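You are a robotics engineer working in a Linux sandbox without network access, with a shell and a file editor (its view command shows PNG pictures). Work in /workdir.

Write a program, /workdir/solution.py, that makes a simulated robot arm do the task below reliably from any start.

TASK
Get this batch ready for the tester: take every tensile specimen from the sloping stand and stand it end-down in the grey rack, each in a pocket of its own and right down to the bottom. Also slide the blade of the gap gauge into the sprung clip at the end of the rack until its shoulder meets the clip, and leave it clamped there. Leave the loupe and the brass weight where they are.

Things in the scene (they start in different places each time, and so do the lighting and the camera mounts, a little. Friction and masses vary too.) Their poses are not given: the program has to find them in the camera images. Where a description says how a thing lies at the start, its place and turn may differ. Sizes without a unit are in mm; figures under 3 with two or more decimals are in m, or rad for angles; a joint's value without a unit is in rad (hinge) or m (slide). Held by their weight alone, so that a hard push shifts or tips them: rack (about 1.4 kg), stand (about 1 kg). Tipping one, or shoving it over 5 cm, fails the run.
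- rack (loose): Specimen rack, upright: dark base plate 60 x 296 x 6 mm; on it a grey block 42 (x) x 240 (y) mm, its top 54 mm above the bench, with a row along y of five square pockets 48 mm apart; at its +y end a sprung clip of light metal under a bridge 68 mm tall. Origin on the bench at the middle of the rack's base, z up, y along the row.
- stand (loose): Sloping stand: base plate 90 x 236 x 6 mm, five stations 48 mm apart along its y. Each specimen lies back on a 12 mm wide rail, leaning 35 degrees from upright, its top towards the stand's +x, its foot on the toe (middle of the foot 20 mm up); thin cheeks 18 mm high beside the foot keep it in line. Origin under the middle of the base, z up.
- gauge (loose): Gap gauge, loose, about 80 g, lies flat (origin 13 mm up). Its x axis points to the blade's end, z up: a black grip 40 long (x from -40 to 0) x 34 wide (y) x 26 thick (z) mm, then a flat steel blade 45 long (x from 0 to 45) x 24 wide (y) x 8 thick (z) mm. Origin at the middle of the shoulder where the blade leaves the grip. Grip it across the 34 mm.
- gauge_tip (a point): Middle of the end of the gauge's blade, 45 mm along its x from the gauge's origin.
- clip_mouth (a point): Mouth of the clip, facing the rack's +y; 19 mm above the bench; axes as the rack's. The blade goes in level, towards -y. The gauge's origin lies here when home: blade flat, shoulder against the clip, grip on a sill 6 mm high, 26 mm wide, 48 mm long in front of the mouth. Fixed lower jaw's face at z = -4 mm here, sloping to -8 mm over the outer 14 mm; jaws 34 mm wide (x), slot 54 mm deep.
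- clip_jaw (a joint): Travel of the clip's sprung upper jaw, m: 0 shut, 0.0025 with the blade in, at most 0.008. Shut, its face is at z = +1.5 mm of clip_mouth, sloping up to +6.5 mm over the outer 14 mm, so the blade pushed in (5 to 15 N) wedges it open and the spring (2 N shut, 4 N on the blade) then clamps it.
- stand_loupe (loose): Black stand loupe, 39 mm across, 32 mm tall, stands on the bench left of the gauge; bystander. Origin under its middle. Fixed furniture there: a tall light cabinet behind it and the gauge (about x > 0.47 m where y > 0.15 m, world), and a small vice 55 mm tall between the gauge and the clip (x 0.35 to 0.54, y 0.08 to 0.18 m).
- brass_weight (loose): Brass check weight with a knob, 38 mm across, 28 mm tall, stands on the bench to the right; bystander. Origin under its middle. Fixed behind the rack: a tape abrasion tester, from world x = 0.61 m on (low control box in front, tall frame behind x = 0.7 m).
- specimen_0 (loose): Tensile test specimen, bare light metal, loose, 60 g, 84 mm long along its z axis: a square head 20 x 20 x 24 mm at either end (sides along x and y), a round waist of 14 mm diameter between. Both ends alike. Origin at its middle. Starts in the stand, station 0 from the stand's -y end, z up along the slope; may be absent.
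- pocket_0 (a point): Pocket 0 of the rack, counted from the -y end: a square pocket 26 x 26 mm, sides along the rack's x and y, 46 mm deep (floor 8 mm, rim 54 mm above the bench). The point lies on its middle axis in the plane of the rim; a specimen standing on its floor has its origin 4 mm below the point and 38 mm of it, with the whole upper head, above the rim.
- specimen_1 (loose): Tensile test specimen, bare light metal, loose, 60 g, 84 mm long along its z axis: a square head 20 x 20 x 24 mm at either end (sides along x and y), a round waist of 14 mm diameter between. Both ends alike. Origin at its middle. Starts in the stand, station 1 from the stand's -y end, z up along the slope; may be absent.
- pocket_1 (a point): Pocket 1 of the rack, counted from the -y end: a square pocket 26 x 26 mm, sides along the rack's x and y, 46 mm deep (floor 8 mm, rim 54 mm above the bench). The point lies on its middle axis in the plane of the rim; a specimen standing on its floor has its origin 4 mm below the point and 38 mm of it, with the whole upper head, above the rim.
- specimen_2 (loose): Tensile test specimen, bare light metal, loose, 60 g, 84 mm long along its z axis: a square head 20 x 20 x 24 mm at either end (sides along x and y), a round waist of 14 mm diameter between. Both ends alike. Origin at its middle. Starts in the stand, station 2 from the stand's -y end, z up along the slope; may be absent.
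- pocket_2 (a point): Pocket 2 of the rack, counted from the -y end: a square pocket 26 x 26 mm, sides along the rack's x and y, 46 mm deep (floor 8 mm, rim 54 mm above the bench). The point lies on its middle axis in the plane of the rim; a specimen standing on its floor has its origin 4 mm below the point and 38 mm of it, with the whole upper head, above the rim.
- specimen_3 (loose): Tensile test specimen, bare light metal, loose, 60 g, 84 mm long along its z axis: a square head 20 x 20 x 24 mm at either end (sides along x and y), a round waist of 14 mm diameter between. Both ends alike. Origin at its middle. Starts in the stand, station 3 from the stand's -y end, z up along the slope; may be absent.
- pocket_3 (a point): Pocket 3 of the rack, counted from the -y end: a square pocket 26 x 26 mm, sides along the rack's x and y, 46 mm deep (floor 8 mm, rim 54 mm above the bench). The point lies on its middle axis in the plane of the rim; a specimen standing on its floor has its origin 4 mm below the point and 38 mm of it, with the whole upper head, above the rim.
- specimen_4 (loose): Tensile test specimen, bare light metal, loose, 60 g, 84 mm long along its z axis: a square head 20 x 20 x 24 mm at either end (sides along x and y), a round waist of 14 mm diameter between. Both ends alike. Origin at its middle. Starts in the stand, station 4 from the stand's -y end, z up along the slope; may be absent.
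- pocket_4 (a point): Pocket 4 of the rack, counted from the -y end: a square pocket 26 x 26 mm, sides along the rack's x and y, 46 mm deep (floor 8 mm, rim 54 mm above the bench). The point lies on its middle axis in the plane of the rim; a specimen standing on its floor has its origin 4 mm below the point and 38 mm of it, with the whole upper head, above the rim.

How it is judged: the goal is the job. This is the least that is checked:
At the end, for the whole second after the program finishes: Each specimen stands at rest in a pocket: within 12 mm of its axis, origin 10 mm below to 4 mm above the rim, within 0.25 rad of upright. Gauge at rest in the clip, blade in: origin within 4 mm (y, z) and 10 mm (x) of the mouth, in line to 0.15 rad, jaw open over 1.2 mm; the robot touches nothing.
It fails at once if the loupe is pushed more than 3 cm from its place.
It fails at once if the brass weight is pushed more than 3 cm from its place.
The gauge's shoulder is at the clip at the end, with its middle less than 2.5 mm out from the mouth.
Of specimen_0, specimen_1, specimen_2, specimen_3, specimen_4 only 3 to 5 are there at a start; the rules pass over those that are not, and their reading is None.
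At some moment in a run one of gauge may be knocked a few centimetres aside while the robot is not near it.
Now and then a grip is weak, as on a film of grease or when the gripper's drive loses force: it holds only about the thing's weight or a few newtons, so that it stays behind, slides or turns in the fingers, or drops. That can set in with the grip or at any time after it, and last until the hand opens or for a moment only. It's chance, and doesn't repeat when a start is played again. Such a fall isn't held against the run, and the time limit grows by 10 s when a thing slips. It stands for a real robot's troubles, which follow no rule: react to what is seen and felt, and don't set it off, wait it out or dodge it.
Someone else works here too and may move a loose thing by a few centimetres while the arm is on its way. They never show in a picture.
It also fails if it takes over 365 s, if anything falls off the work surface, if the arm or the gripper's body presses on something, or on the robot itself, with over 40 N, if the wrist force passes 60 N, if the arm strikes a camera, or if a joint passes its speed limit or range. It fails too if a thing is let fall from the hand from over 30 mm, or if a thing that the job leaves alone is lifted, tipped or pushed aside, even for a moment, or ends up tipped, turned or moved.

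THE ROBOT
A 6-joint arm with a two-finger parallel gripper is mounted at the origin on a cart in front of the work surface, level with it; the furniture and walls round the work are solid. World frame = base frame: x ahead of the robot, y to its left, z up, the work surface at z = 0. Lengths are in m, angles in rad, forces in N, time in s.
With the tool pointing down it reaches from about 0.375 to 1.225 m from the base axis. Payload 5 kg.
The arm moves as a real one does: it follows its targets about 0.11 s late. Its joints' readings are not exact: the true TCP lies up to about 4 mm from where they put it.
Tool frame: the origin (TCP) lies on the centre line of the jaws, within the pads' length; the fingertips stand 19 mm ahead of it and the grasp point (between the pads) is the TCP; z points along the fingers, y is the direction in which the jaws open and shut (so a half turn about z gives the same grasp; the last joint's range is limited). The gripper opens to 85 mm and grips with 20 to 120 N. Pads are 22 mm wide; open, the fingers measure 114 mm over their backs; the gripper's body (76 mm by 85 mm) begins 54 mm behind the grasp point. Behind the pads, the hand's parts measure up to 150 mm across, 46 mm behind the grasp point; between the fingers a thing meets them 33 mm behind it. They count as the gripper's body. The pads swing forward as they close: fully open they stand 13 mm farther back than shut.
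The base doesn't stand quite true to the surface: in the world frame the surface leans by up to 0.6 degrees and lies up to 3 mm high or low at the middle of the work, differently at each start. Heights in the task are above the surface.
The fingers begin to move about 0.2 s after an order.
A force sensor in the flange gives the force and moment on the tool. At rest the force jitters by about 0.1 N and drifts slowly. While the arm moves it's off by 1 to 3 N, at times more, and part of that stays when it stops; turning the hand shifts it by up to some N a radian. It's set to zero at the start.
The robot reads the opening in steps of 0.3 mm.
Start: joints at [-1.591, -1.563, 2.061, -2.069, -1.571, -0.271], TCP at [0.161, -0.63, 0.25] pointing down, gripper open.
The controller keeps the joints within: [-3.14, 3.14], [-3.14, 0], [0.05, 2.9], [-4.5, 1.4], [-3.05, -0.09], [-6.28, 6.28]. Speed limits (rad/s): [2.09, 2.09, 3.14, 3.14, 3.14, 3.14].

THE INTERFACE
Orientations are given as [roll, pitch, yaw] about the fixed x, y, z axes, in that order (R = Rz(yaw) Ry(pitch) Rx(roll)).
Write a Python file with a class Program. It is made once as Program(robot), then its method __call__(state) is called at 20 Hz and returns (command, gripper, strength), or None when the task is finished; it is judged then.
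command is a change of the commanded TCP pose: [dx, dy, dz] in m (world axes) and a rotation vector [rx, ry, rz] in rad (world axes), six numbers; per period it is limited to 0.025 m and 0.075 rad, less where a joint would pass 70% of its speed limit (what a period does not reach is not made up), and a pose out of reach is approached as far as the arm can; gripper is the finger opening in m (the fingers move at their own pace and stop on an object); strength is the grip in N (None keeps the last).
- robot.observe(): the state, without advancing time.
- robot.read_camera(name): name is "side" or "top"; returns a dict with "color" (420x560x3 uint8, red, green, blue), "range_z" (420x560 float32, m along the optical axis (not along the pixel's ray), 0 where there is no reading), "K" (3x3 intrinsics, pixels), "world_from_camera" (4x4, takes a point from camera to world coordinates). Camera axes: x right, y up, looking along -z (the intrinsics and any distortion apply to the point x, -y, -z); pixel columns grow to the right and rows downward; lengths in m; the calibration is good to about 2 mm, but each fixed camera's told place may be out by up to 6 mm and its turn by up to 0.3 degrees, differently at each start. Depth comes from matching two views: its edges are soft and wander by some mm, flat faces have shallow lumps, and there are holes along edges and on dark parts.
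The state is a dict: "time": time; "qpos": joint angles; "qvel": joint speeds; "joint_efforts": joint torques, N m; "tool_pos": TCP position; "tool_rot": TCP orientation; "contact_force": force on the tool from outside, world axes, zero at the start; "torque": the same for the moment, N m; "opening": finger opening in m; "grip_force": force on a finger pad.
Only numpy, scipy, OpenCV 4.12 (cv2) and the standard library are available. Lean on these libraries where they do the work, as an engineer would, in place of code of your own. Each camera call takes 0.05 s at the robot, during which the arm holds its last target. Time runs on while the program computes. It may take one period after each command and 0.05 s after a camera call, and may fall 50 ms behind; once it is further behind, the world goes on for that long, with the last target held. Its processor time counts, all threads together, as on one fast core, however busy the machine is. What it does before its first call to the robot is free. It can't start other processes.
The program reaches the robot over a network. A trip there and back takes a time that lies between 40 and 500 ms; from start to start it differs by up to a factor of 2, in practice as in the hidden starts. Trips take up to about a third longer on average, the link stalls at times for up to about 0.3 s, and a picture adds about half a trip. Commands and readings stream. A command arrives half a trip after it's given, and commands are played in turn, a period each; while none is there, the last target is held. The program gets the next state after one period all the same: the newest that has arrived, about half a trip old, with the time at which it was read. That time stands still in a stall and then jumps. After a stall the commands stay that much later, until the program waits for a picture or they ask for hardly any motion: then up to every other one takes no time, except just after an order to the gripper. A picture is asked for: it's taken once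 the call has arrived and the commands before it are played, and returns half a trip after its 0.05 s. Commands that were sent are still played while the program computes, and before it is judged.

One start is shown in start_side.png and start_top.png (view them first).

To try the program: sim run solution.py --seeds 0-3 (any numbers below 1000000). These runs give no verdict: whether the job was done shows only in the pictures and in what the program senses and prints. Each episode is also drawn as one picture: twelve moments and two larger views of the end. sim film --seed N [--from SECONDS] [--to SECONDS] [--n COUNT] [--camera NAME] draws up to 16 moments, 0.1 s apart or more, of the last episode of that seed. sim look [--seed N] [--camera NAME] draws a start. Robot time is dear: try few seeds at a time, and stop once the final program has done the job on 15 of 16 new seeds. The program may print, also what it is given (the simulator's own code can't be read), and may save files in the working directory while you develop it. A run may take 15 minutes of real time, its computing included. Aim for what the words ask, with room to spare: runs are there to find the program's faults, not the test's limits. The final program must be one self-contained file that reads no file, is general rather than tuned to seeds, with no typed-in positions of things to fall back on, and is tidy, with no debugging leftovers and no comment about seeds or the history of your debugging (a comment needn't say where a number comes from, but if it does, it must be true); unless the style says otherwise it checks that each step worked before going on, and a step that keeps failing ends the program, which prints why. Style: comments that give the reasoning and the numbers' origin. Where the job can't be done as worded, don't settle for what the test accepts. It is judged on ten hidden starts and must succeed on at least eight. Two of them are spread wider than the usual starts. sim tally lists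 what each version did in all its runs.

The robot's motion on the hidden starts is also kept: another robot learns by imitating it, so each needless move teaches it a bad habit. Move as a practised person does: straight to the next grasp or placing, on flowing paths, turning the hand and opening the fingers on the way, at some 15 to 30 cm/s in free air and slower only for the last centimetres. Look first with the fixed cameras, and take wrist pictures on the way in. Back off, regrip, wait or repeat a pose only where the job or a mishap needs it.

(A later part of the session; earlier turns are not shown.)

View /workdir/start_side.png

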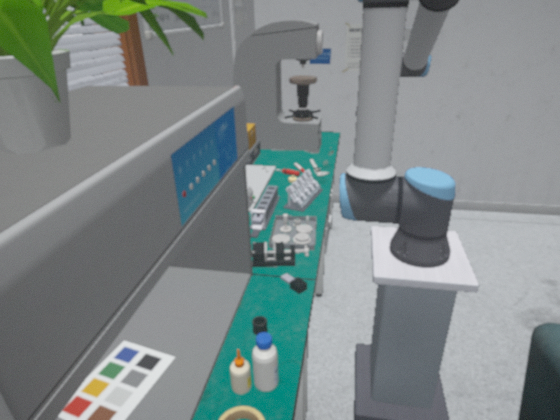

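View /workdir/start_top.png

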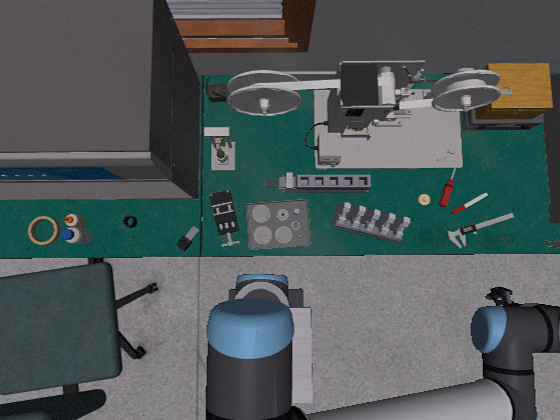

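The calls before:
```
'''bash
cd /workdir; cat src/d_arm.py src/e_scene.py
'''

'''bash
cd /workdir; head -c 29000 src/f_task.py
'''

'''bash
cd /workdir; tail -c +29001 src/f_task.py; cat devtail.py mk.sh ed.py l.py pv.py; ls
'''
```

```text
# -------------------------------------------------------------------------------------- motion

PERIOD = .05
TRAVEL, NEAR, CREEP = .26, .09, .03  # speeds in free air, next to things, and into contact
TURN_RATE = 1.  # two thirds of the interface's limit, and well inside the joints'
LEAD = 2 * MM  # see feel(); a specimen builds 17 N/mm against the rack (measured), so under 40 N
GAUGE_LEAD = 1.2 * MM  # the gauge builds 25 N/mm against the bench
TOUCH = 3.5  # N; while creeping the reading wanders by about 1 N
MAX_FEEL = 12.  # s; a creep that takes longer is stuck
WEAK = 12.  # N on a pad; a sound grip reads over 20, a failing one falls to 2 or 3
BLEND = np.hanning(9)[1:-1] / np.hanning(9).sum()  # rounds starts, corners and stops over 0.35 s


class Arm:
    """Moves the hand through poses in the bench frame. Its actions are generators of commands."""

    def __init__(self, state):
        self.base = None  # Alignment of the base frame; set once the bench has been seen
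        self.forces = deque(maxlen=10)
        self.weakest = np.inf  # least pad force since the last grip
        self.take(state)
        self.commanded = self.reading()
        self.opening, self.strength = state["opening"], None

    def take(self, state):
        self.state = state
        self.weakest = min(self.weakest, state["grip_force"])
        self.forces.append(np.asarray(state["contact_force"]))

    def reading(self):
        return pose(self.state["tool_pos"], Rotation.from_euler("xyz", self.state["tool_rot"]).as_rotvec())

    def tool(self):
        return self.base.T @ self.reading()

    def target(self):
        return self.base.T @ self.commanded

    def jolt(self):
        """Change of force over the last half second. The sensor's offset swings by 10 N a radian
        as the hand turns, so the force itself says little; a contact comes on faster than that."""
        return self.forces[-1] - self.forces[0]

    def step(self, goal):
        """One period, towards a pose in the base frame."""
        command = np.r_[goal[:3, 3] - self.commanded[:3, 3], turn_between(self.commanded, goal)]
        self.commanded = goal
        yield command, self.opening, self.strength

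    def move(self, *legs, stop=None):
        """One flowing path through legs of (pose, speed). Returns False if stop() cut it short."""
        poses = [self.commanded] + [inverse(self.base.T) @ T for T, _ in legs]
        durations = [max(distance(A, B) / speed, norm(turn_between(A, B)) / TURN_RATE, 1e-3)
                     for A, B, (_, speed) in zip(poses, poses[1:], legs)]
        times = np.r_[0, np.cumsum(durations)]
        pad = len(BLEND) // 2
        ticks = np.clip(np.arange(1 - pad, np.ceil(times[-1] / PERIOD) + pad + 1) * PERIOD, 0, times[-1])
        poses = np.array(poses)
        turns = Slerp(times, Rotation.from_matrix(poses[:, :3, :3]))(ticks).as_quat()
        turns[1:] *= np.cumprod(np.sign((turns[1:] * turns[:-1]).sum(1)))[:, None]  # q and -q are one turn
        path = np.c_[np.transpose([np.interp(ticks, times, poses[:, k, 3]) for k in range(3)]), turns]
        for point in convolve1d(path, BLEND, axis=0, mode="nearest"):
            if stop and stop():
                return False
            yield from self.step(pose(point[:3], Rotation.from_quat(point[3:]).as_rotvec()))
        return True

    def wait(self, done, limit=1.5):
        """Hold still until done(). The limit covers a slow trip, a stall and the fingers' delay."""
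        for _ in range(round(limit / PERIOD)):
            if done():
                return True
            yield from self.step(self.commanded)
        return False

    def pause(self, seconds):
        yield from self.wait(lambda: False, seconds)

    def feel(self, direction, start, end, lead=LEAD):
        """Creep along a direction until the TCP has passed `end`; like `start`, this is a distance
        from the origin along the direction. True if something is touched on the way.

        Contact is hard and is reported some 0.35 s late, too late to stop. So the command is never
        let more than `lead` ahead of the last place known to be free, which is `start` at first and
        then the place last reported. That bounds the force, also when the link stalls."""
        rest = np.median(self.forces, axis=0)
        for _ in range(round(MAX_FEEL / PERIOD)):
            reached, commanded = self.tool()[:3, 3] @ direction, self.target()[:3, 3] @ direction
            touched = (rest - self.forces[-1]) @ direction > TOUCH
            if reached > end and not touched:
                return False
            ahead = reached - commanded if touched else np.clip(max(start, reached) + lead - commanded, 0, CREEP * PERIOD)
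            yield from self.step(inverse(self.base.T) @ moved(self.target(), ahead * direction))
            if touched:
                break
        return True


# --------------------------------------------------------------------------------------- scene

# Misfits of right poses are 0.2 to 0.5 from the top and up to 0.6 from the side, with its clutter.
GOOD_FIT = {"top": .6, "side": .8}
STRAY_EVIDENCE = 60


class Holder:
    """The rack or the stand: where it is, and which of its places hold a specimen."""

    def __init__(self, name, body, places, likely):
        self.name, self.body, self.places = name, body, places
        self.T, self.full = None, set(likely)
        self.finder = Finder(self.shape(), np.arange(-.6, .61, .05))

    def shape(self):
        shape = Shape().add(self.body)
        for i in self.full:
            shape.add(SPECIMEN, self.places[i])
        return shape

    def place(self, i):
        return self.T @ self.places[i]

    def count(self, top, T):
        """Bring `full` up to date, for the places that the picture shows."""
        for i, place in enumerate(self.places):
            # Measured: within 10 mm with a specimen there, over 35 mm without.
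            gap = depth_gap(top, HEAD, T @ place)
            note("   gap", self.name, i, gap * 1e3)
            if abs(gap) < .014:
                self.full.add(i)
            elif gap > 0:
                self.full.discard(i)

    def locate(self, top, layers):
        """Find it in a top picture and count its specimens. False if it is not seen well."""
        guesses = self.finder.find(layers, self.T)
        if not guesses:
            return False
        T, before = refine(top, self.shape(), guesses[0], ON_BENCH, (2, 1)).T, set(self.full)
        self.count(top, T)
        match = refine(top, self.shape(), T, ON_BENCH, (1, 0))
        note("locate", self.name, match.T[:2, 3] * 1e3, yaw_of(match.T), match.misfit, match.visible, self.full)
        if match.misfit > GOOD_FIT["top"] or match.visible < .6:
            self.full = before
            return False
        self.T = match.T
        return True


def in_place(picture, shape, T, tolerance=3 * MM):
    """Whether a camera still sees a thing where it is taken to be, as far as it can see it. From
    the side, fits of things at rest stay within 2.3 mm, and a shift of 2 cm shows as 8 mm even
    along the line of sight."""
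    match = refine(picture, shape, T, picture.across(T), (1.5, 0))
    note("   in_place", (match.T - T)[:3, 3] * 1e3, match.misfit, match.visible)
    return match.visible < .25 or (distance(match.T, T) < tolerance and match.misfit < GOOD_FIT[picture.name])


def brightness(picture, shape, T):
    drawing = Drawing(picture, shape, T, margin=1)
    return np.average(picture.color[drawing.window].mean(-1), weights=drawing.solid + 1e-9)


def looks_like_gauge(picture, T):
    """The fits allow any shades, so this checks them: a black grip and a bright blade."""
    note("   gauge shades", brightness(picture, GRIP_TOP, T), brightness(picture, BLADE_TOP, T))
    return brightness(picture, BLADE_TOP, T) > 1.8 * brightness(picture, GRIP_TOP, T)


def gauge_out(top, rack):
    """How far the gauge's shoulder is out from the clip's mouth; None unless the blade is clamped,
    which it is once it is well past the 14 mm of ramp."""
    body, outs = rack.shape(), np.arange(-3, 29) * MM
    gains = [Match(top, Shape().add(body).add(GAUGE, HOME @ pose(-out * X)), rack.T).gain for out in outs]
    out = outs[np.argmax(convolve1d(gains, [1, 2, 1], mode="nearest"))]
    gap = depth_gap(top, GRIP_TOP, rack.T @ HOME @ pose(-out * X))
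    note("gauge out", out * 1e3, gap * 1e3, np.round(gains[:8]))
    return out if abs(gap) < .01 and out < outs[-1] else None


def hang(side, tool, held, core):
    """How a thing that was gripped as `held` lies in the hand now. The pads leave it free to turn
    about their normal and to slide. Each such pose scores the points of the thing's core that the
    depth picture shows, less those it sees through. Good to about 3 mm at a specimen's foot."""
    turns = Rotation.from_rotvec(np.outer(np.radians(np.arange(-50, 51) * 2), Y))
    slides = np.outer(np.arange(-10, 16) * .002, tool[:3, :3].T @ -Z * (1, 0, 1))
    points = np.einsum("tij,pj->tpi", turns.as_matrix(), apply(held, core))[:, None] + slides[:, None]
    pixels, depths = side.project(apply(tool, points))
    u, v = np.moveaxis(np.round(pixels).astype(int), -1, 0)
    seen = side.depth[v.clip(0, side.depth.shape[0] - 1), u.clip(0, side.depth.shape[1] - 1)]
    gap = seen - (depths - .01)  # the core lies about 1 cm under the surface
    counts = (seen > 0) & ((abs(points[..., 0]) > .014) | (points[..., 2] > .02))  # clear of the fingers
    score = cv2.GaussianBlur((counts * ((abs(gap) < .025) * 1. - (gap > .035))).sum(-1), (0, 0), 1.3)
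    turn, slide = np.unravel_index(score.argmax(), score.shape)
    note("   hang", score.max(), score[50, 10], (turn - 50) * 2, (slide - 10) * 2)
    return pose(slides[slide], turns[turn].as_rotvec()) @ held, score.max() - score[50, 10]


class Bench:
    """The bench as a depth picture without the loose things, to tell what has come to lie on it."""
    SOFTNESS = 1.  # of the depth camera's edges, in pixels: fitted

    def __init__(self, top, things):
        self.bare = spread(top.depth, top.depth > 0, 1.5)
        rays = top.points(np.ones(top.depth.shape, bool), np.ones_like(self.bare)) - top.T[:3, 3]
        plane = (-top.T[2, 3] / rays[:, 2]).reshape(self.bare.shape)
        for shape, T in things:
            drawing = Drawing(top, shape, T)
            np.copyto(self.bare[drawing.window], plane[drawing.window], where=grown(drawing.solid > 0, 4))

    def with_things(self, top, things):
        depth = self.bare.copy()
        for shape, T in things:
            drawing = Drawing(top, shape, T)
            part = depth[drawing.window]
            part += drawing.solid * np.minimum(drawing.depth - part, 0)
        return depth

    def find_stray(self, top, things, shape):
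        """The pose of a fallen thing whose length is along its z, or None. It may lie anyhow, also
        on others, so its pose is searched for by how much of the depth picture it explains."""
        expected = self.with_things(top, things)
        known = top.depth > 0

        def unexplained(depth, window):
            error = (top.depth[window] - cv2.GaussianBlur(depth, (0, 0), self.SOFTNESS))[known[window]]
            return np.log1p((error / .007) ** 2).sum()

        def to_pose(p):  # a step of 1 is 1 cm or 0.2 rad
            return pose(p[:3] * .01, .2 * p[3] * Z) @ pose(turn=.2 * p[4] * Y)

        def cost(p):
            drawing = Drawing(top, shape, to_pose(p), margin=3)
            part = expected[drawing.window]
            sunk = max(0, -apply(to_pose(p), shape.corners)[..., 2].min())
            return (unexplained(part + drawing.solid * np.minimum(drawing.depth - part, 0), drawing.window)
                    - unexplained(part, drawing.window) + (sunk / MM) ** 2)

        rise = np.where(known, cv2.GaussianBlur(expected, (0, 0), self.SOFTNESS) - top.depth, 0)
        points = top.points(np.ones_like(known))
        rise *= (in_area(points) & (points[:, 2] < .15) & (points[:, 2] > 0)).reshape(known.shape)
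        rise = cv2.GaussianBlur(rise.clip(-.01, .02).astype(np.float32), (0, 0), 1.5)
        count, labels, stats, _ = cv2.connectedComponentsWithStats((rise > .008).astype(np.uint8))
        best = (-STRAY_EVIDENCE, None)
        for label in 1 + np.argsort(-stats[1:, cv2.CC_STAT_AREA])[:3]:
            blob = top.points((labels == label) & known)
            if len(blob) < 15:
                continue
            crest = np.r_[blob[:, :2].mean(0), np.percentile(blob[:, 2], 70)]
            starts = [np.r_[(crest - (.008 + .034 * np.cos(lean) ** 4) * Z) / .01, yaw / .2, lean / .2]
                      for yaw in np.radians(np.arange(0, 360, 20)) for lean in np.radians([0, 35, 65, 90])]
            for start in sorted(starts, key=cost)[:3]:
                simplex = start + np.r_[np.zeros((1, 5)), np.diag([1, 1, .6, 1, 1])]
                fit = minimize(cost, start, method="Nelder-Mead",
                               options=dict(initial_simplex=simplex, xatol=.05, fatol=.5, maxfev=250))
                note("   stray", len(blob), fit.fun, fit.x[:3] * 10, np.degrees(fit.x[3:] * .2), fit.nfev)
                if fit.fun < best[0]:
                    best = fit.fun, to_pose(fit.x)
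        if best[1] is None:
            return None
        # Colour is sharper than depth, unless clutter leads it astray.
        match = refine(top, shape, best[1], ON_BENCH, (1, 0))
        note("   stray colour", (match.T - best[1])[:3, 3] * 1e3, turn_between(best[1], match.T)[2], match.misfit)
        near = distance(match.T, best[1]) < 5 * MM and norm(turn_between(match.T, best[1])) < .2
        return match.T if near else best[1]


class Heights:
    """Heights of all that a top picture shows in front of the robot, to keep the hand clear of.
    A thing that is to be gripped can be left out."""
    ORIGIN, SIZE = np.array([.2, -.8]), (200, 360)

    def __init__(self, top, shape=None, T=None):
        depth = cv2.medianBlur(spread(top.depth, top.depth > 0, 1.5), 3)
        keep = np.ones(depth.shape, bool)
        if T is not None:
            drawing = Drawing(top, shape, T)
            keep[drawing.window] = ~grown(drawing.solid > 0, 2)
        points = top.points(keep, depth)
        points = points[(points[:, 2] < .15) | (points[:, 0] > .48)]  # higher and nearer is the arm itself
        self.map = np.zeros(self.SIZE, np.float32)
        np.maximum.at(self.map, self.cells(points), np.where(points[:, 2] > .007, points[:, 2], 0))  # less is noise
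        self.map = cv2.morphologyEx(self.map, cv2.MORPH_CLOSE, np.ones((2, 2)))

    def cells(self, points):
        return tuple(np.round((points[:, :2] - self.ORIGIN) / CELL).astype(int).clip(0, np.subtract(self.SIZE, 1)).T)

    def clear(self, tool, opening, fingers=True):
        """Whether the hand is free of things in this pose, and the arm can take it up."""
        points = hand_outline(opening)
        points = apply(tool, points if fingers else points[points[:, 2] < -.045])
        wrist = apply(tool, -.271 * Z)  # where the last two joint axes cross
        return norm(wrist[:2]) > .39 and (points[:, 2] - self.map[self.cells(points)]).min() > MM

    def free_spot(self, near):
        """The nearest place where a specimen can lie along y with room for the hand, or None."""
        free = cv2.dilate(self.map, np.ones((20, 36))) < .012
        spots = self.ORIGIN + CELL * np.argwhere(free)
        spots = spots[(spots[:, 0] > .39) & (spots[:, 0] < .57) & (abs(spots[:, 1]) < .55) & (norm(spots, axis=1) > .5)]
        return spots[norm(spots - near, axis=1).argmin()] if len(spots) else None
```

```text
# ---------------------------------------------------------------------------------------- task

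SPECIMEN_WIDTH, GAUGE_WIDTH = .020, .034
SPECIMEN_GRIP = pose(.032 * Z) @ DOWN  # the pads cover the upper head; the tips stay 9 mm over the rim
GAUGE_GRIP = pose((-.017, 0, .010)) @ DOWN  # the tips stay 5 mm over the bench and 6 mm from the clip
SPECIMEN_OPENING = .034  # 7 mm clear of the head, and about as much of the neighbours
GAUGE_OPENING = .048
CARRY = .185  # TCP height at which a hanging specimen clears the others, 95 mm tall, by 15 mm
GAUGE_CARRY = .105  # the gauge clears the vice, 55 mm tall, by 27 mm
CORNER = np.array([.41, .11])  # a way through here keeps the wrist off the cabinet's corner
# Where the arm leaves the top camera a clear view: of everything, of all to the right of the
# vice, and of all to the left of it.
LOOKOUT_RIGHT, LOOKOUT_LEFT, LOOKOUT_GAUGE = np.array([(.36, -.58, .20), (.39, .12, .17), (.43, -.03, .14)])
RUN_UP = .057  # from the gauge's shoulder to the mouth at the start of the stroke; the sill is 48 mm
BRISK = .2  # see stroke()
OVERRUN = .003  # past the clip's mouth: the shoulder is to meet it though y is only good to 2 mm
HOME_TOLERANCE = .0015
# Sideways shifts to try when a specimen meets the rim, in steps of its play in the pocket.
RIM_SEARCH = np.array([(0, 0), (0, 1), (0, -1), (1, 0), (-1, 0), (1, 1), (-1, -1), (1, -1), (-1, 1),
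                       (0, 2), (0, -2), (2, 0), (-2, 0)]) * .003
MAX_SETBACKS = 7


class Program:
    def __init__(self, robot):
        self.robot = robot
        self.rack = Holder("rack", empty_rack(), POCKETS, [])
        self.stand = Holder("stand", empty_stand(), STATIONS, range(5))
        self.gauge_finder = Finder(Shape().add(GAUGE, FLAT), np.arange(-np.pi, np.pi, .17))
        self.gauge = self.gauge_out = None  # its pose, and its distance from home if it is in the clip
        self.total = self.stray = None  # number of specimens, and the pose of a fallen one
        self.arm = self.side_camera = self.bench = self.overview = self.heights = None
        self.level = np.eye(4)
        self.sighted = set()  # cameras that have seen the hand
        self.rim_shift = np.zeros(2)  # what a search at the rim has shown the pockets to be off by
        self.setbacks = Counter()  # by the number of specimens racked at the time
        self.way_out = []  # legs that clear the hand; the next move begins with them
        self.job = self.work()

    def __call__(self, state):
        if self.arm is None:
            self.arm = Arm(state)
        self.arm.take(state)
        try:
            return next(self.job, None)
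        except GiveUp as reason:
            print("Stopped:", reason)
            return None

    def work(self):
        self.first_look()
        while True:
            try:
                if self.stray is not None:
                    yield from self.rack_stray()
                elif self.stand.full:
                    yield from self.rack_from_stand(min(self.stand.full))
                elif self.gauge_out is None or self.gauge_out > HOME_TOLERANCE:
                    yield from self.clamp_gauge()
                elif len(self.rack.full) < self.total:
                    raise Mishap("a specimen is nowhere to be seen")
                else:
                    print(f"Done: {self.total} specimens in the rack, the gauge in the clip.")
                    return
            except Mishap as reason:
                self.setback(reason)
                yield from self.survey(reason.lookout)

    def setback(self, reason):
        print(f"At {self.arm.state['time']:.0f} s: {reason}")
        self.setbacks[len(self.rack.full)] += 1
        if self.setbacks[len(self.rack.full)] > MAX_SETBACKS:
            raise GiveUp(f"{reason}, after {MAX_SETBACKS} other setbacks with no progress")

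    # ---- looking

    def look(self, name):
        data = self.robot.read_camera(name)
        self.arm.take(self.robot.observe())
        return Picture(name, data, self.level if name == "top" else self.side_camera.T)

    def halt_and_look(self, name):
        yield from self.arm.pause(.15)  # the arm runs 0.11 s behind its commands
        return self.look(name)

    def things(self):
        found = [(self.stand.shape(), self.stand.T), (self.rack.shape(), self.rack.T)]
        return found if self.gauge is None else found + [(GAUGE, self.gauge)]

    def first_look(self):
        """Set up the frames and find everything, while the arm is still out of the way."""
        top, side_data = self.look("top"), self.robot.read_camera("side")
        self.level, side_level = top.levelling(), Picture("side", side_data).levelling()
        top.T = self.level @ top.T
        side = Picture("side", side_data, side_level)
        # The spreads follow the task's error bounds; levelling has fixed the cameras' height and tilt.
        # Both cameras see the bench's lean against the base, each with its own error.
        lean = (turn_between(np.eye(4), self.level) + turn_between(np.eye(4), side_level)) / 2
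        self.arm.base = Alignment(pose(MIDDLE, lean) @ pose(-MIDDLE), (.006, .006, .003), (.002, .002, .003))
        self.side_camera = Alignment(side_level, (.006, .006, .002), (.002, .002, .004))
        layers = top.bench_map()
        for holder in self.stand, self.rack:
            if not holder.locate(top, layers):
                raise GiveUp(f"cannot find the {holder.name}")
        self.total = len(self.stand.full)
        self.find_gauge(top, layers)
        for shape, T in self.things():
            freedoms = side.across(T)
            match = refine(side, shape, T, freedoms)
            note("register", (match.T - T)[:3, 3] * 1e3, match.misfit)
            if match.misfit < GOOD_FIT["side"]:
                side.T = self.side_camera.update(T[:3, 3], freedoms, (T - match.T)[:3, 3]) @ side.T
        self.bench, self.overview, self.heights = Bench(top, self.things()), top, Heights(top, GAUGE, self.gauge)

    def find_gauge(self, top, layers):
        """Look for the gauge lying flat on the bench, near where it was if that is known."""
        guesses, self.gauge = self.gauge_finder.find(layers, self.gauge), None
        for T in guesses[:4]:
            match = refine(top, GAUGE, T @ FLAT, ON_BENCH)
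            gap = depth_gap(top, GAUGE, match.T)
            note("gauge", match.T[:2, 3] * 1e3, yaw_of(match.T), match.misfit, match.visible, gap * 1e3)
            if match.misfit < GOOD_FIT["top"] and match.visible > .7 and abs(gap) < .008 and looks_like_gauge(top, match.T):
                self.gauge = match.T
                return

    def follow_gauge(self, top):
        """Find the gauge anew if it has been knocked aside."""
        if self.gauge is not None and self.gauge_out is None and not in_place(top, GAUGE, self.gauge, 1.5 * MM):
            self.find_gauge(top, top.bench_map())
            self.heights = Heights(top, GAUGE, self.gauge)

    def survey(self, lookout=None, holding=0):
        """Draw the arm aside and take stock of everything from above."""
        here = self.arm.target()
        upright = pose(LOOKOUT_RIGHT if lookout is None else lookout, yaw_of(here) * Z) @ DOWN
        if not self.way_out:
            self.way_out = [(at_height(here, max(here[2, 3], CARRY)), TRAVEL)]
        yield from self.go((upright, TRAVEL))
        note("TAG survey")
        for _ in range(3):
            top = yield from self.halt_and_look("top")
            layers = top.bench_map()
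            lost = [holder.name for holder in (self.rack, self.stand) if not holder.locate(top, layers)]
            if not lost:
                break
        else:
            raise GiveUp(f"cannot find the {lost[0]} any more")
        self.gauge, self.gauge_out = None, gauge_out(top, self.rack)
        if self.gauge_out is not None:
            self.gauge = self.rack.T @ HOME @ pose(-self.gauge_out * X)
        else:
            self.find_gauge(top, layers)
        if self.gauge is None:
            along_z = pose(turn=-np.pi / 2 * Y)
            T = self.bench.find_stray(top, self.things(), Shape().add(GAUGE, along_z))
            if T is not None:  # depth hardly tells its ends apart
                ends = T @ along_z, T @ along_z @ pose(.005 * X) @ FLIP
                self.gauge = next((end for end in ends if looks_like_gauge(top, end)), None)
        self.stray = None
        if len(self.rack.full) + len(self.stand.full) + holding < self.total:
            self.stray = self.bench.find_stray(top, self.things(), SPECIMEN)
        self.overview, self.heights = top, Heights(top, GAUGE, self.gauge)

    def sight_hand(self, picture):
        """Correct the base's pose by where a camera sees the hand."""
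        T = self.arm.tool()
        freedoms = picture.across(T)
        first = picture.name not in self.sighted
        hand = hand_shape(round(max(self.arm.state["opening"], 0), 3))
        match = refine(picture, hand, T, freedoms, (2, 1, 0) if first else (1, 0))
        note("hand", picture.name, (match.T - T)[:3, 3] * 1e3, match.misfit, match.visible)
        # From above the wrist hides all but the fingers, which are a third of the model.
        enough = .15 if picture.name == "top" else .55
        if match.visible > enough and match.misfit < GOOD_FIT["side"] and distance(match.T, T) < (.025 if first else .006):
            self.arm.base.update(T[:3, 3], freedoms, (match.T - T)[:3, 3])
            self.sighted.add(picture.name)

    def still_there(self, side, holder, top=None):
        """Check that the rack or the stand has not been moved, and find it anew if it has.
        False if the arm hides too much of it for that."""
        if in_place(side, holder.shape(), holder.T):
            return True
        top = top or self.look("top")
        return holder.locate(top, top.bench_map()) and in_place(side, holder.shape(), holder.T)

    # ---- moving and gripping

    def go(self, *legs, stop=None, opening=None):
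        """Travel: out of where the hand is, round the cabinet if need be, and through the legs.
        The fingers take up a wider opening as soon as they are above the racked specimens."""
        path, self.way_out = list(self.way_out), []
        for goal, speed in legs:
            last = path[-1][0] if path else self.arm.target()
            if min(last[1, 3], goal[1, 3]) < CORNER[1] < max(last[1, 3], goal[1, 3]) - .04:
                share = (CORNER[1] - last[1, 3]) / (goal[1, 3] - last[1, 3])
                via = moved(last, share * (goal - last)[:3, 3], share * turn_between(last, goal))
                via[0, 3], via[2, 3] = min(via[0, 3], CORNER[0]), max(via[2, 3], GAUGE_CARRY)
                path.append((via, speed))
            path.append((goal, speed))

        def each_period():
            if opening and self.arm.target()[2, 3] > .12:
                self.arm.opening = opening
            return stop and stop()

        return (yield from self.arm.move(*path, stop=each_period))

    def nearer_turn(self, grasp):
        """Of a grasp and its half turn, the one that turns the hand less, without winding it up."""
        def cost(T):
            turn = turn_between(self.arm.target(), T)
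            return norm(turn) + 3 * (abs(self.arm.state["qpos"][5] - turn[2]) > 2.8)
        return min(grasp, grasp @ FLIP, key=cost)

    def reach_in(self, grasp, *before):
        """The last centimetres to a grasp, given up if the hand runs into something."""
        arm = self.arm
        if not (yield from arm.move(*before, (grasp, NEAR), stop=lambda: norm(arm.jolt()) > 12)):
            self.way_out = [(grasp @ pose(-.06 * Z), NEAR), (at_height(grasp @ pose(-.06 * Z), CARRY), TRAVEL)]
            raise Mishap("the hand ran into something")

    def grip(self, width, strength, opening):
        arm = self.arm
        arm.opening, arm.strength = 0, strength
        yield from arm.wait(lambda: arm.state["grip_force"] > WEAK or arm.state["opening"] < width - .008)
        arm.weakest = np.inf
        note("gripped", arm.state["opening"] * 1e3, arm.state["grip_force"])
        if abs(arm.state["opening"] - width) > .004:
            yield from self.let_go(opening)
            raise Mishap("the fingers did not close on the thing")

    def let_go(self, opening):
        arm = self.arm
        arm.opening, before = opening, arm.state["opening"]
        yield from arm.wait(lambda: arm.state["opening"] > min(before + .003, opening - MM))

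    def lost(self, width):
        return self.arm.state["opening"] < width - .004

    def pick_up(self, grasp, width, strength, opening, *legs):
        """Grip, and carry through the legs. A grip that turns weak while the thing has hardly left
        its place is renewed on the spot. False if the thing is lost on the way."""
        arm = self.arm

        def renew():
            return arm.weakest < WEAK and distance(arm.target(), grasp) < .025

        for _ in range(4):
            yield from self.grip(width, strength, opening)
            if (yield from self.go(*legs, stop=lambda: renew() or self.lost(width))):
                return True
            if not renew():
                return False
            print(f"At {arm.state['time']:.0f} s: weak grip, gripping again")
            yield from self.let_go(opening)
            yield from self.reach_in(grasp)
        raise Mishap("the grip stays weak")

    # ---- specimens

    def rack_from_stand(self, station):
        arm = self.arm
        note("TAG fetch", station)
        arm.opening = SPECIMEN_OPENING
        from_above = "top" not in self.sighted
        for _ in range(3):
            grasp = self.nearer_turn(self.stand.place(station) @ SPECIMEN_GRIP)
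            grip = inverse(self.stand.place(station)) @ grasp
            hover = grasp @ pose(-.05 * Z)
            if from_above:
                # The forearm hides a leaning hand from above unless it leans nearly straight
                # outwards, so the last of the turn is left for the way in.
                turn = np.arctan2(hover[1, 3], hover[0, 3]) + .35 - yaw_of(self.stand.T)
                hover = moved(grasp @ pose(-.055 * Z), turn=min(turn, 0) * Z)
            yield from self.go((hover, TRAVEL))
            top = None
            if from_above:
                top = yield from self.halt_and_look("top")
                self.sight_hand(top)
            side = self.look("side") if from_above else (yield from self.halt_and_look("side"))
            self.sight_hand(side)
            if len(self.sighted) < 2:
                raise Mishap("the cameras cannot make out the hand")
            if not all(self.still_there(side, holder, top) for holder in (self.stand, self.rack)):
                raise Mishap("the rack or the stand has been moved")
            if top:
                self.stand.count(top, self.stand.T)
            if station not in self.stand.full:
                raise Mishap("the specimen has left its station")

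            # Straight out along the rail until the foot is above the neighbours, then across.
            grasp = self.stand.place(station) @ grip
            yield from self.reach_in(grasp, (grasp @ pose(-.037 * Z), NEAR))
            pocket = min(set(range(5)) - self.rack.full)
            over = at_height(self.rack.place(pocket) @ grip, CARRY)
            self.stand.full.discard(station)
            note("TAG carry")
            if (yield from self.pick_up(grasp, SPECIMEN_WIDTH, 20, SPECIMEN_OPENING, (grasp @ pose(-.025 * Z), NEAR),
                                        (grasp @ pose(-.125 * Z), TRAVEL), (over, TRAVEL))):
                yield from self.stand_in_pocket(pocket, inverse(grip))
                return
            # Lost while still over its rail, it has most likely slid back: look before drawing away.
            arm.opening, from_above = SPECIMEN_OPENING, True
            if abs((inverse(grasp) @ arm.tool())[1, 3]) > .005:
                break
            print(f"At {arm.state['time']:.0f} s: the specimen stayed behind")
        raise Mishap("a specimen slipped out of the fingers")

    def seats(self, pocket, held):
        """Tool poses, free of things, that stand the held specimen in a pocket, least turn first.
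        The jaws stay along the row: if the hand has to lean, it then leans across it."""
        seats = [self.rack.place(pocket) @ turn @ inverse(held) for turn in (np.eye(4), FLIP)]
        seats = [T for T in seats if T[2, 2] < -.97 or all(
            self.heights.clear(at_height(T, z), SPECIMEN_WIDTH, fingers=False) for z in (T[2, 3], CARRY))]
        return sorted(seats, key=lambda T: norm(turn_between(self.arm.target(), T)))

    def stand_in_pocket(self, pocket, held, sure=True):
        """From above the pocket, with `held` the specimen's pose in the tool frame."""
        arm = self.arm
        shifts = deque(RIM_SEARCH)
        for _ in range(8):
            note("TAG inhand", arm.weakest)
            side = yield from self.halt_and_look("side")
            if self.lost(SPECIMEN_WIDTH):
                arm.opening = SPECIMEN_OPENING
                raise Mishap("a specimen slipped out of the fingers")
            if arm.tool()[2, 2] < -.97:
                self.sight_hand(side)
            if not self.still_there(side, self.rack):
                yield from self.survey(holding=1)
                pocket = min(set(range(5)) - self.rack.full)
                yield from self.go((at_height(self.rack.place(pocket) @ inverse(held), CARRY), TRAVEL))
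                continue
            # Sound grips seem off by up to 7 mm (measured); less is believed only with other cause.
            sure = sure and arm.weakest > WEAK
            seen, evidence = hang(side, arm.tool(), held, SPECIMEN_CORE)
            slip = norm(apply(seen, FOOT) - apply(held, FOOT))
            if slip > (.010 if sure else .005) and evidence > (4 if sure else 1.5):
                print(f"At {arm.state['time']:.0f} s: the specimen's foot is {slip / MM:.0f} mm off in the hand")
                held, sure, shifts = seen, False, deque(RIM_SEARCH)
            seats = self.seats(pocket, held)
            if not seats:
                break
            if norm(turn_between(arm.target(), seats[0])) > .15:  # it may swing as the hand turns: look again
                yield from self.go((at_height(seats[0], CARRY), NEAR))
                continue

            note("TAG insert")
            for _ in range(min(5, len(shifts))):
                # The side camera is blind to y, so that is tried first, but a slip is across the row.
                shift = self.rim_shift + (shifts.popleft() if sure else shifts.popleft()[::-1])
                seat = moved(seats[0], self.rack.T[:3, :2] @ shift)
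                if (yield from self.lower_into_pocket(seat, sure)):
                    self.rim_shift = shift if sure else self.rim_shift
                    self.rack.full.add(pocket)
                    if not self.stand.full:  # the gauge is next; there is time to look while the fingers open
                        arm.opening = SPECIMEN_OPENING
                        yield from arm.pause(PERIOD)
                        self.follow_gauge(self.look("top"))
                    yield from self.let_go(SPECIMEN_OPENING)
                    clear = arm.target() @ pose(-.045 * Z)
                    self.way_out = [(clear, TRAVEL)] if sure else [(clear, NEAR), (at_height(clear, CARRY), TRAVEL)]
                    return
                print(f"At {arm.state['time']:.0f} s: the specimen did not go in")
                if arm.weakest < WEAK:
                    break
                yield from arm.move((moved(arm.target(), .005 * Z), NEAR))
            yield from arm.move((at_height(arm.target(), CARRY), TRAVEL / 2))
            if not shifts:
                break
        yield from self.lay_down(held)
        raise Mishap("a specimen could not be stood in its pocket from this grip, and was laid down")

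    def lower_into_pocket(self, seat, sure):
        """Down past the rim by feel, then to the floor. False if the rim is in the way."""
        arm = self.arm
        doubt = 1.5 * MM if sure else 6 * MM  # in the foot's height; 1.3 mm measured for sound grips
        rim = seat[2, 3] + RIM - FLOOR
        was_weak = arm.weakest < WEAK

        def trouble():
            return arm.jolt()[2] > 8 or (arm.weakest < WEAK and not was_weak)

        legs = [(at_height(seat, min(arm.target()[2, 3], rim + height)), TRAVEL / 2) for height in (.035, doubt + .004)]
        if not (yield from arm.move(*legs, (at_height(seat, rim + doubt - LEAD), CREEP), stop=trouble)):
            return False
        if (yield from arm.feel(-Z, -rim - doubt, -rim + doubt + .3 * MM)):
            return False
        # The fingertips must stay above the rim even if the specimen has slid up between them.
        low = seat[2, 3] + max(0, RIM + .003 - apply(seat, TIPS)[:, 2].min())
        if sure and arm.weakest > WEAK:  # it is let go just short of the hard floor
            if (yield from arm.move((at_height(seat, low + .007), NEAR), (at_height(seat, low + doubt), CREEP), stop=trouble)):
                return True
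            if arm.jolt()[2] > 8:
                yield from arm.move((moved(arm.tool(), MM * Z), NEAR))
                return True
        # One that has slipped may hang lower than it seems, so the floor is felt for.
        start = min(low + (.025 if sure else .012), arm.target()[2, 3])
        yield from arm.move((at_height(seat, start), NEAR))
        if not self.lost(SPECIMEN_WIDTH):
            yield from arm.feel(-Z, -start, -low - LEAD)
        return True

    def stray_grasps(self, T, leans):
        """Grasps of a fallen specimen's heads that are free of things, as (tool pose, pose of the
        specimen in the tool frame). The hand leans from the specimen's axis by one of `leans`."""
        heights = Heights(self.overview, SPECIMEN, T)
        ends = [T, T @ pose(turn=np.pi * Y)]
        if abs(T[2, 2]) > .95:  # upright, so that either pair of sides will do
            ends += [end @ pose(turn=np.pi / 2 * Z) for end in ends]
        for opening, lean, end, sign in product((SPECIMEN_OPENING, .028), np.radians(leans), ends, (-1, 1)):
            grasp = end @ pose(.030 * Z, sign * lean * Y) @ DOWN
            if grasp[2, 2] < -.55:
                # Drawn back until the pads' corners are 3 mm above what the head lies on.
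                tips = apply(grasp, TIPS)[:, 2].min()
                back = max(0, apply(end, .030 * Z)[2] - .007 - tips) * min(1, 1.5 * np.hypot(*end[:2, 2]))
                grasp = self.nearer_turn(moved(grasp, back * Z))
                if all(heights.clear(grasp @ pose(-d * Z), opening) for d in (0, .015, .03, .06)):
                    yield grasp, inverse(grasp) @ end, opening

    def way_is_clear(self, A, B):
        turn, shift = turn_between(A, B), (B - A)[:3, 3]
        return all(self.heights.clear(moved(A, share * shift, share * turn), SPECIMEN_WIDTH, fingers=False)
                   for share in np.linspace(0, 1, 8))

    def stray_plan(self, T):
        """A grasp and a pocket that go together; failing that, a grasp just to lay it elsewhere."""
        for grasp, held, opening in self.stray_grasps(T, (0, 15, 30, 40, 50)):
            for pocket in sorted(set(range(5)) - self.rack.full):
                for seat in self.seats(pocket, held):
                    if self.way_is_clear(at_height(grasp, CARRY), at_height(seat, CARRY)):
                        return grasp, held, opening, pocket, seat
        for grasp, held, opening in self.stray_grasps(T, (90, 75, 105, 60, 45, 30, 0)):
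            return grasp, held, opening, None, None
        return None

    def rack_stray(self):
        arm = self.arm
        note("TAG stray")
        plan, self.stray = self.stray_plan(self.stray), None
        if plan is None:
            print("The fallen specimen is out of the fingers' reach for now")
            return
        grasp, held, arm.opening, pocket, seat = plan
        note("plan", grasp[:3, 3] * 1e3, grasp[:3, 2], pocket)
        hover = grasp @ pose(-.05 * Z)
        yield from self.go((at_height(hover, CARRY), TRAVEL), (hover, TRAVEL / 2), (grasp @ pose(-.03 * Z), NEAR))
        # Its pose is less sure than in the stand, so the fingers feel their way down.
        along = grasp[:3, 2]
        end = grasp[:3, 3] @ along
        if (yield from arm.feel(along, end - .03, end - LEAD)) and arm.tool()[:3, 3] @ along < end - .008:
            self.way_out = [(hover, NEAR), (at_height(hover, CARRY), TRAVEL)]
            raise Mishap("the fingers could not get round the fallen specimen")
        grasp, held = arm.target(), inverse(arm.target()) @ grasp @ held
        legs = [(moved(grasp, .03 * Z), NEAR), (at_height(grasp, CARRY), TRAVEL)]
        if seat is not None:
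            legs.append((at_height(seat, CARRY), TRAVEL))
        if not (yield from self.pick_up(grasp, SPECIMEN_WIDTH, 30, arm.opening, *legs)):
            arm.opening = SPECIMEN_OPENING
            raise Mishap("a specimen slipped out of the fingers")
        if seat is None:
            yield from self.lay_down(held)
            raise Mishap("the fallen specimen had to be moved to be gripped by its end")
        yield from self.stand_in_pocket(pocket, held, sure=False)
        if len(self.rack.full) + len(self.stand.full) < self.total:
            yield from self.survey()

    def lay_down(self, held):
        """Lay the held specimen on a free patch of bench, along y, to be gripped afresh."""
        arm = self.arm
        note("TAG lay")
        spot = self.heights.free_spot(arm.target()[:2, 3])
        if spot is None:
            raise GiveUp("there is no room to lay a specimen down")
        # As level as a hand that leans by 50 degrees at most can hold it.
        lying = [pose((*spot, .010 + .04 * np.sin(rise)), yaw * Z) @ pose(turn=(np.pi / 2 - rise) * Y) @ turn @ inverse(held)
                 for rise in np.radians([0, 15, 30, 45]) for yaw in (-np.pi / 2, np.pi / 2) for turn in (np.eye(4), FLIP)]
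        down = next(T for T in lying if T[2, 2] < -.64)
        yield from self.go((at_height(down, CARRY), TRAVEL), (moved(down, .025 * Z), TRAVEL / 2))
        yield from arm.feel(-Z, -down[2, 3] - .025, -down[2, 3] - LEAD - MM)
        yield from self.let_go(SPECIMEN_OPENING)

    # ---- gauge

    def at_clip(self, grip, out, up=0.):
        return self.rack.T @ HOME @ pose((-out, 0, up)) @ grip

    def gauge_grasp(self):
        """Tool pose, the same in the gauge's frame, and opening. From straight above if there is
        room; leaning if the wrist would come near the cabinet, narrower if beside the loupe."""
        T = self.gauge if self.gauge[2, 2] > 0 else self.gauge @ pose(turn=np.pi * X)
        for fingers, lean, opening in product((True, False), (0, -.12, .12, -.24, .24), (GAUGE_OPENING, .041)):
            grasp = self.nearer_turn(T @ GAUGE_GRIP @ pose(turn=lean * Y))
            if self.heights.clear(grasp, opening, fingers):
                note("gauge grasp", fingers, lean, opening)
                return grasp, inverse(T) @ grasp, opening
        raise Mishap("there is no room for the hand over the gauge")

    def clamp_gauge(self):
        arm = self.arm
        note("TAG gauge")
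        if self.gauge is None:
            raise Mishap("the gauge is nowhere to be seen")
        grasp, grip, opening = self.gauge_grasp()
        out = self.way_out[-1][0] if self.way_out else arm.target()
        self.way_out.append((at_height(out, max(out[2, 3], .135)), TRAVEL))  # over the racked specimens
        yield from self.go((at_height(grasp, max(GAUGE_CARRY, grasp[2, 3] + .06)), TRAVEL),
                           (moved(grasp, .05 * Z), TRAVEL), opening=opening)
        away = distance(self.gauge, self.rack.T @ HOME)
        if away > .1:  # nearer the clip the cabinet is in the side camera's way, and the survey is fresh
            side = yield from self.halt_and_look("side")
            self.sight_hand(side)
            if self.gauge[2, 3] < .015 and not in_place(side, GAUGE, self.gauge):
                self.setback("the gauge has been moved")
                self.way_out = [(at_height(arm.target(), GAUGE_CARRY), TRAVEL)]
                yield from self.go((at_point(arm.target(), LOOKOUT_GAUGE), TRAVEL))
                top = yield from self.halt_and_look("top")
                self.find_gauge(top, top.bench_map())
                self.heights = Heights(top, GAUGE, self.gauge)
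                return
        yield from self.reach_in(grasp, (moved(grasp, .045 * Z), TRAVEL / 2))

        if self.gauge_out is None:
            sill = yield from self.bring_gauge(grasp, grip, opening, away)
            yield from self.stroke(grip, sill)
        else:  # past the wedge it slides easily
            yield from self.grip(GAUGE_WIDTH, 40, opening)
            yield from arm.move((self.at_clip(grip, -OVERRUN, .5 * MM), CREEP), stop=lambda: arm.weakest < WEAK)
        yield from self.let_go(GAUGE_OPENING)
        s
```

```text
elf.way_out = [(moved(arm.target(), .07 * Z), TRAVEL)]
        yield from self.survey(LOOKOUT_LEFT)
        if self.gauge_out is None or self.gauge_out > HOME_TOLERANCE:
            self.setback("the gauge is not home in the clip")

    def bring_gauge(self, grasp, grip, opening, away):
        """Carry the gauge to the start of the stroke and touch it down on the bench there.
        Returns how much higher than reckoned the bench was felt to be."""
        arm = self.arm
        on_bench = FLAT[2, 3] - HOME[2, 3]
        start = self.at_clip(grip, RUN_UP, on_bench)
        if away > .1:
            legs = [(moved(grasp, .025 * Z), NEAR), (at_height(grasp, max(GAUGE_CARRY, grasp[2, 3] + .04)), TRAVEL),
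                    (at_height(start, GAUGE_CARRY - .015), TRAVEL)]
        else:  # the blade may be in the mouth, so it is drawn out before it is lifted far
            legs = [(moved(grasp, .002 * Z), CREEP), (at_height(start, grasp[2, 3] + .008), NEAR)]
        askew = away < RUN_UP - .007 or self.gauge[2, 3] > .015  # it did not lie flat on the bench
        note("TAG gcarry")
        if not (yield from self.pick_up(grasp, GAUGE_WIDTH, 40, opening, *legs)):
            arm.opening = GAUGE_OPENING
            raise Mishap("the gauge slipped out of the fingers")
        held = inverse(grip)
        if away > .1:
            note("TAG ingauge", arm.weakest)
            side = yield from self.halt_and_look("side")
            # The hand hides part of the rack from both cameras here, so a shift may be a false alarm.
            askew |= not self.still_there(side, self.rack)
            seen, evidence = hang(side, arm.tool(), held, GAUGE_CORE)
            if evidence > 10:
                held, askew = seen, True
            start = self.at_clip(grip, RUN_UP, on_bench)

        # The blade must meet the clip's throat at the right height to about 1 mm, finer than the
        # cameras give over this distance (2.3 mm measured). The bench is the reference instead.
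        doubt = .0035
        if askew or arm.weakest < WEAK:
            doubt += .012 - apply(start @ held, GAUGE.corners)[..., 2].min()
        top = min(start[2, 3] + doubt, arm.target()[2, 3])
        yield from arm.move((at_height(start, top + .005), TRAVEL / 2), (at_height(start, top - GAUGE_LEAD), CREEP))
        touched = yield from arm.feel(-Z, -top, -start[2, 3] + .0035, GAUGE_LEAD)
        error = arm.target()[2, 3] - start[2, 3]
        note("TAG touch")
        note("touch", touched, error * 1e3, arm.weakest)
        if askew or arm.weakest < WEAK or not touched or error > .004:
            yield from self.let_go(GAUGE_OPENING)
            self.way_out = [(moved(arm.target(), .07 * Z), TRAVEL)]
            raise Mishap("the gauge may not sit true in the hand, and was put down", LOOKOUT_LEFT)
        return error

    def stroke(self, grip, sill):
        """Lift the gauge to the sill and push the blade in. The rack slides at 2.5 to 4 N (measured),
        about what it takes to wedge the jaw open, so a slow push only shoves it along. Its inertia
        holds it for a brisk one: the wedge takes up to 10 mJ more than friction bears, and the
        rack's 1.6 kg would need 18 mJ to keep up at 0.15 m/s, the stroke's peak."""
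        arm = self.arm
        up = sill + 1.3 * MM  # too low jams on the fixed jaw; too high only lifts the sprung one
        home = self.rack.T @ HOME
        rest = np.median(arm.forces, axis=0)
        trace = []

        def trouble():
            # Once through the wedge the blade slides at about 1 N under 4 N of spring (measured).
            # More than half of the spring's force means that the rack is being shoved instead.
            out = -(inverse(home) @ arm.tool() @ inverse(grip))[0, 3]
            push, _, spring = (rest - np.median(list(arm.forces)[-3:], axis=0)) @ home[:3, :3]
            trace.append((out * 1e3, push, spring))
            return arm.weakest < WEAK or (.008 < out < .022 and push > max(2.2, .55 * spring))

        yield from arm.move((self.at_clip(grip, RUN_UP, up), CREEP), (self.at_clip(grip, .020, up), BRISK),
                            (self.at_clip(grip, -OVERRUN, up - .5 * MM), CREEP * 1.3), stop=trouble)
        note("   stroke\n", np.array(trace).T.round(1))


import pickle,os,time
np.set_printoptions(linewidth=220,suppress=True,precision=2)
VER=@VER@
DEV=dict(tag='',prog=None)
import builtins
def fprint(*a):
    p=DEV['prog']
    if p and p.file:
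        with open(p.file[:-3]+'txt','a') as f: builtins.print(*a,file=f)
def print(*a):
    builtins.print(*a);fprint(*a)
def note(*a):
    if str(a[0]).startswith('TAG'): DEV['tag']=a[0][4:]
    p=DEV['prog']
    (fprint if str(a[0]).startswith(' ') or str(a[0]).startswith('TAG') or a[0] in ('register','hand','gripped') else print)('%.1f'%(p.arm.state['time'] if p else 0),*[('%.3f'%x if isinstance(x,(float,np.floating)) else x) for x in a])
Base=Program
class Program(Base):
    def __init__(s,robot):
        s.log=[];s.pics=[];DEV['prog']=s;s.file=None
        class R:
            def observe(_): return robot.observe()
            def read_camera(_,n):
                d=robot.read_camera(n);st=robot.observe();a=s.arm
                T=Picture(n,d,s.level if n=='top' else s.side_camera.T if s.side_camera else np.eye(4)).T
                tool=a.base and a.base.T@pose(st['tool_pos'],Rotation.from_euler('xyz',st['tool_rot']).as_rotvec())
                s.pics.append((DEV['tag'],n,d,T,st,tool,dict(rack=s.rack.T,stand=s.stand.T,gauge=s.gauge,rf=set(s.rack.full),sf=set(s.stand.full))))
                if s.file is None:
                    s.file='/workdir/logs/r%04d_%d.pkl'%(int(d['world_from_camera'][0,3]*1e6)%10000,VER);builtins.print(s.file);s.f=open(s.file,'wb')
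                pickle.dump((s.log,s.pics[-1:]),s.f);s.log=[];s.f.flush()
                return d
        Base.__init__(s,R())
    def __call__(s,st):
        c=Base.__call__(s,st);s.log.append((DEV['tag'],st,s.arm.commanded))
        if c is None or norm(s.arm.jolt())>15: pickle.dump((s.log,[]),s.f);s.log=[];s.f.flush()
        return c
v=$(( $(cat ver 2>/dev/null || echo 0) + 1 )); echo $v > ver
cat src/*.py devtail.py $1 | sed "s/@VER@/$v/" > dev.py; cat src/*.py libtail.py > lib.py
def edit(f,*pairs):
    s=open(f).read()
    for p in pairs:
        if len(p)==2:
            assert s.count(p[0])>=1,(f,p[0]); s=s.replace(*p)
        else:
            a=s.index(p[0]);b=s.index(p[1],a) if p[1] else len(s);s=s[:a]+p[2]+s[b:]
    open(f,'w').write(s)
import pickle,sys,numpy as np
np.set_printoptions(linewidth=200,suppress=True,precision=2)
from lib import load;L,P=load(sys.argv[1]);a,b=map(float,sys.argv[2:4]);k=int(sys.argv[4]) if len(sys.argv)>4 else 1
for tag,s,c in L[::k]:
    if a<=s['time']<=b: print(tag,'%.2f'%s['time'],s['tool_pos']*1000,c[:3,3]*1000,s['contact_force'],s['torque'],'%.1f %.1f'%(s['opening']*1000,s['grip_force']))
import pickle,sys,numpy as np,cv2
from geo import sheet
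from lib import load;L,P=load(sys.argv[1]);ims=[]
sel=[int(x) for x in sys.argv[2:]] or range(len(P))
sel=[i for i in sel if i<len(P)]
for i in sel:
    tag,n,d,T,st,tool=P[i][:6]
    c=d['color'][...,::-1];c=c[140:275,130:470] if n=='top' else c[130:260,225:335]
    im=cv2.resize(np.clip(c*1.3,0,255).astype(np.uint8),None,fx=2.7 if n=='top' else 4,fy=2.7 if n=='top' else 4,interpolation=cv2.INTER_CUBIC)
    cv2.putText(im,'%d %s %.1f'%(i,tag,st['time']),(5,20),0,.7,(0,255,255),2);ims.append(im)
sheet(ims)
HG.pkl
HG2.pkl
a1.py
a2.py
a3.py
a4.py
a5.py
a6.py
a7.py
data
dev.py
devtail.py
ed.py
exp1.py
f_task_v1.py
fits.pkl
g1.py
g2.py
g3.py
geo.py
h2.py
h3.py
hand.py
k.py
l.py
lib.py
libtail.py
logs
mk.sh
pg.py
pics
probe.py
probe2.py
probe3.py
pv.py
r.txt
s.txt
side.png
src
start_side.png
start_top.png
top.png
v.py
v2.py
v3.py
v4.py
v5.py
ver
vis.py
```

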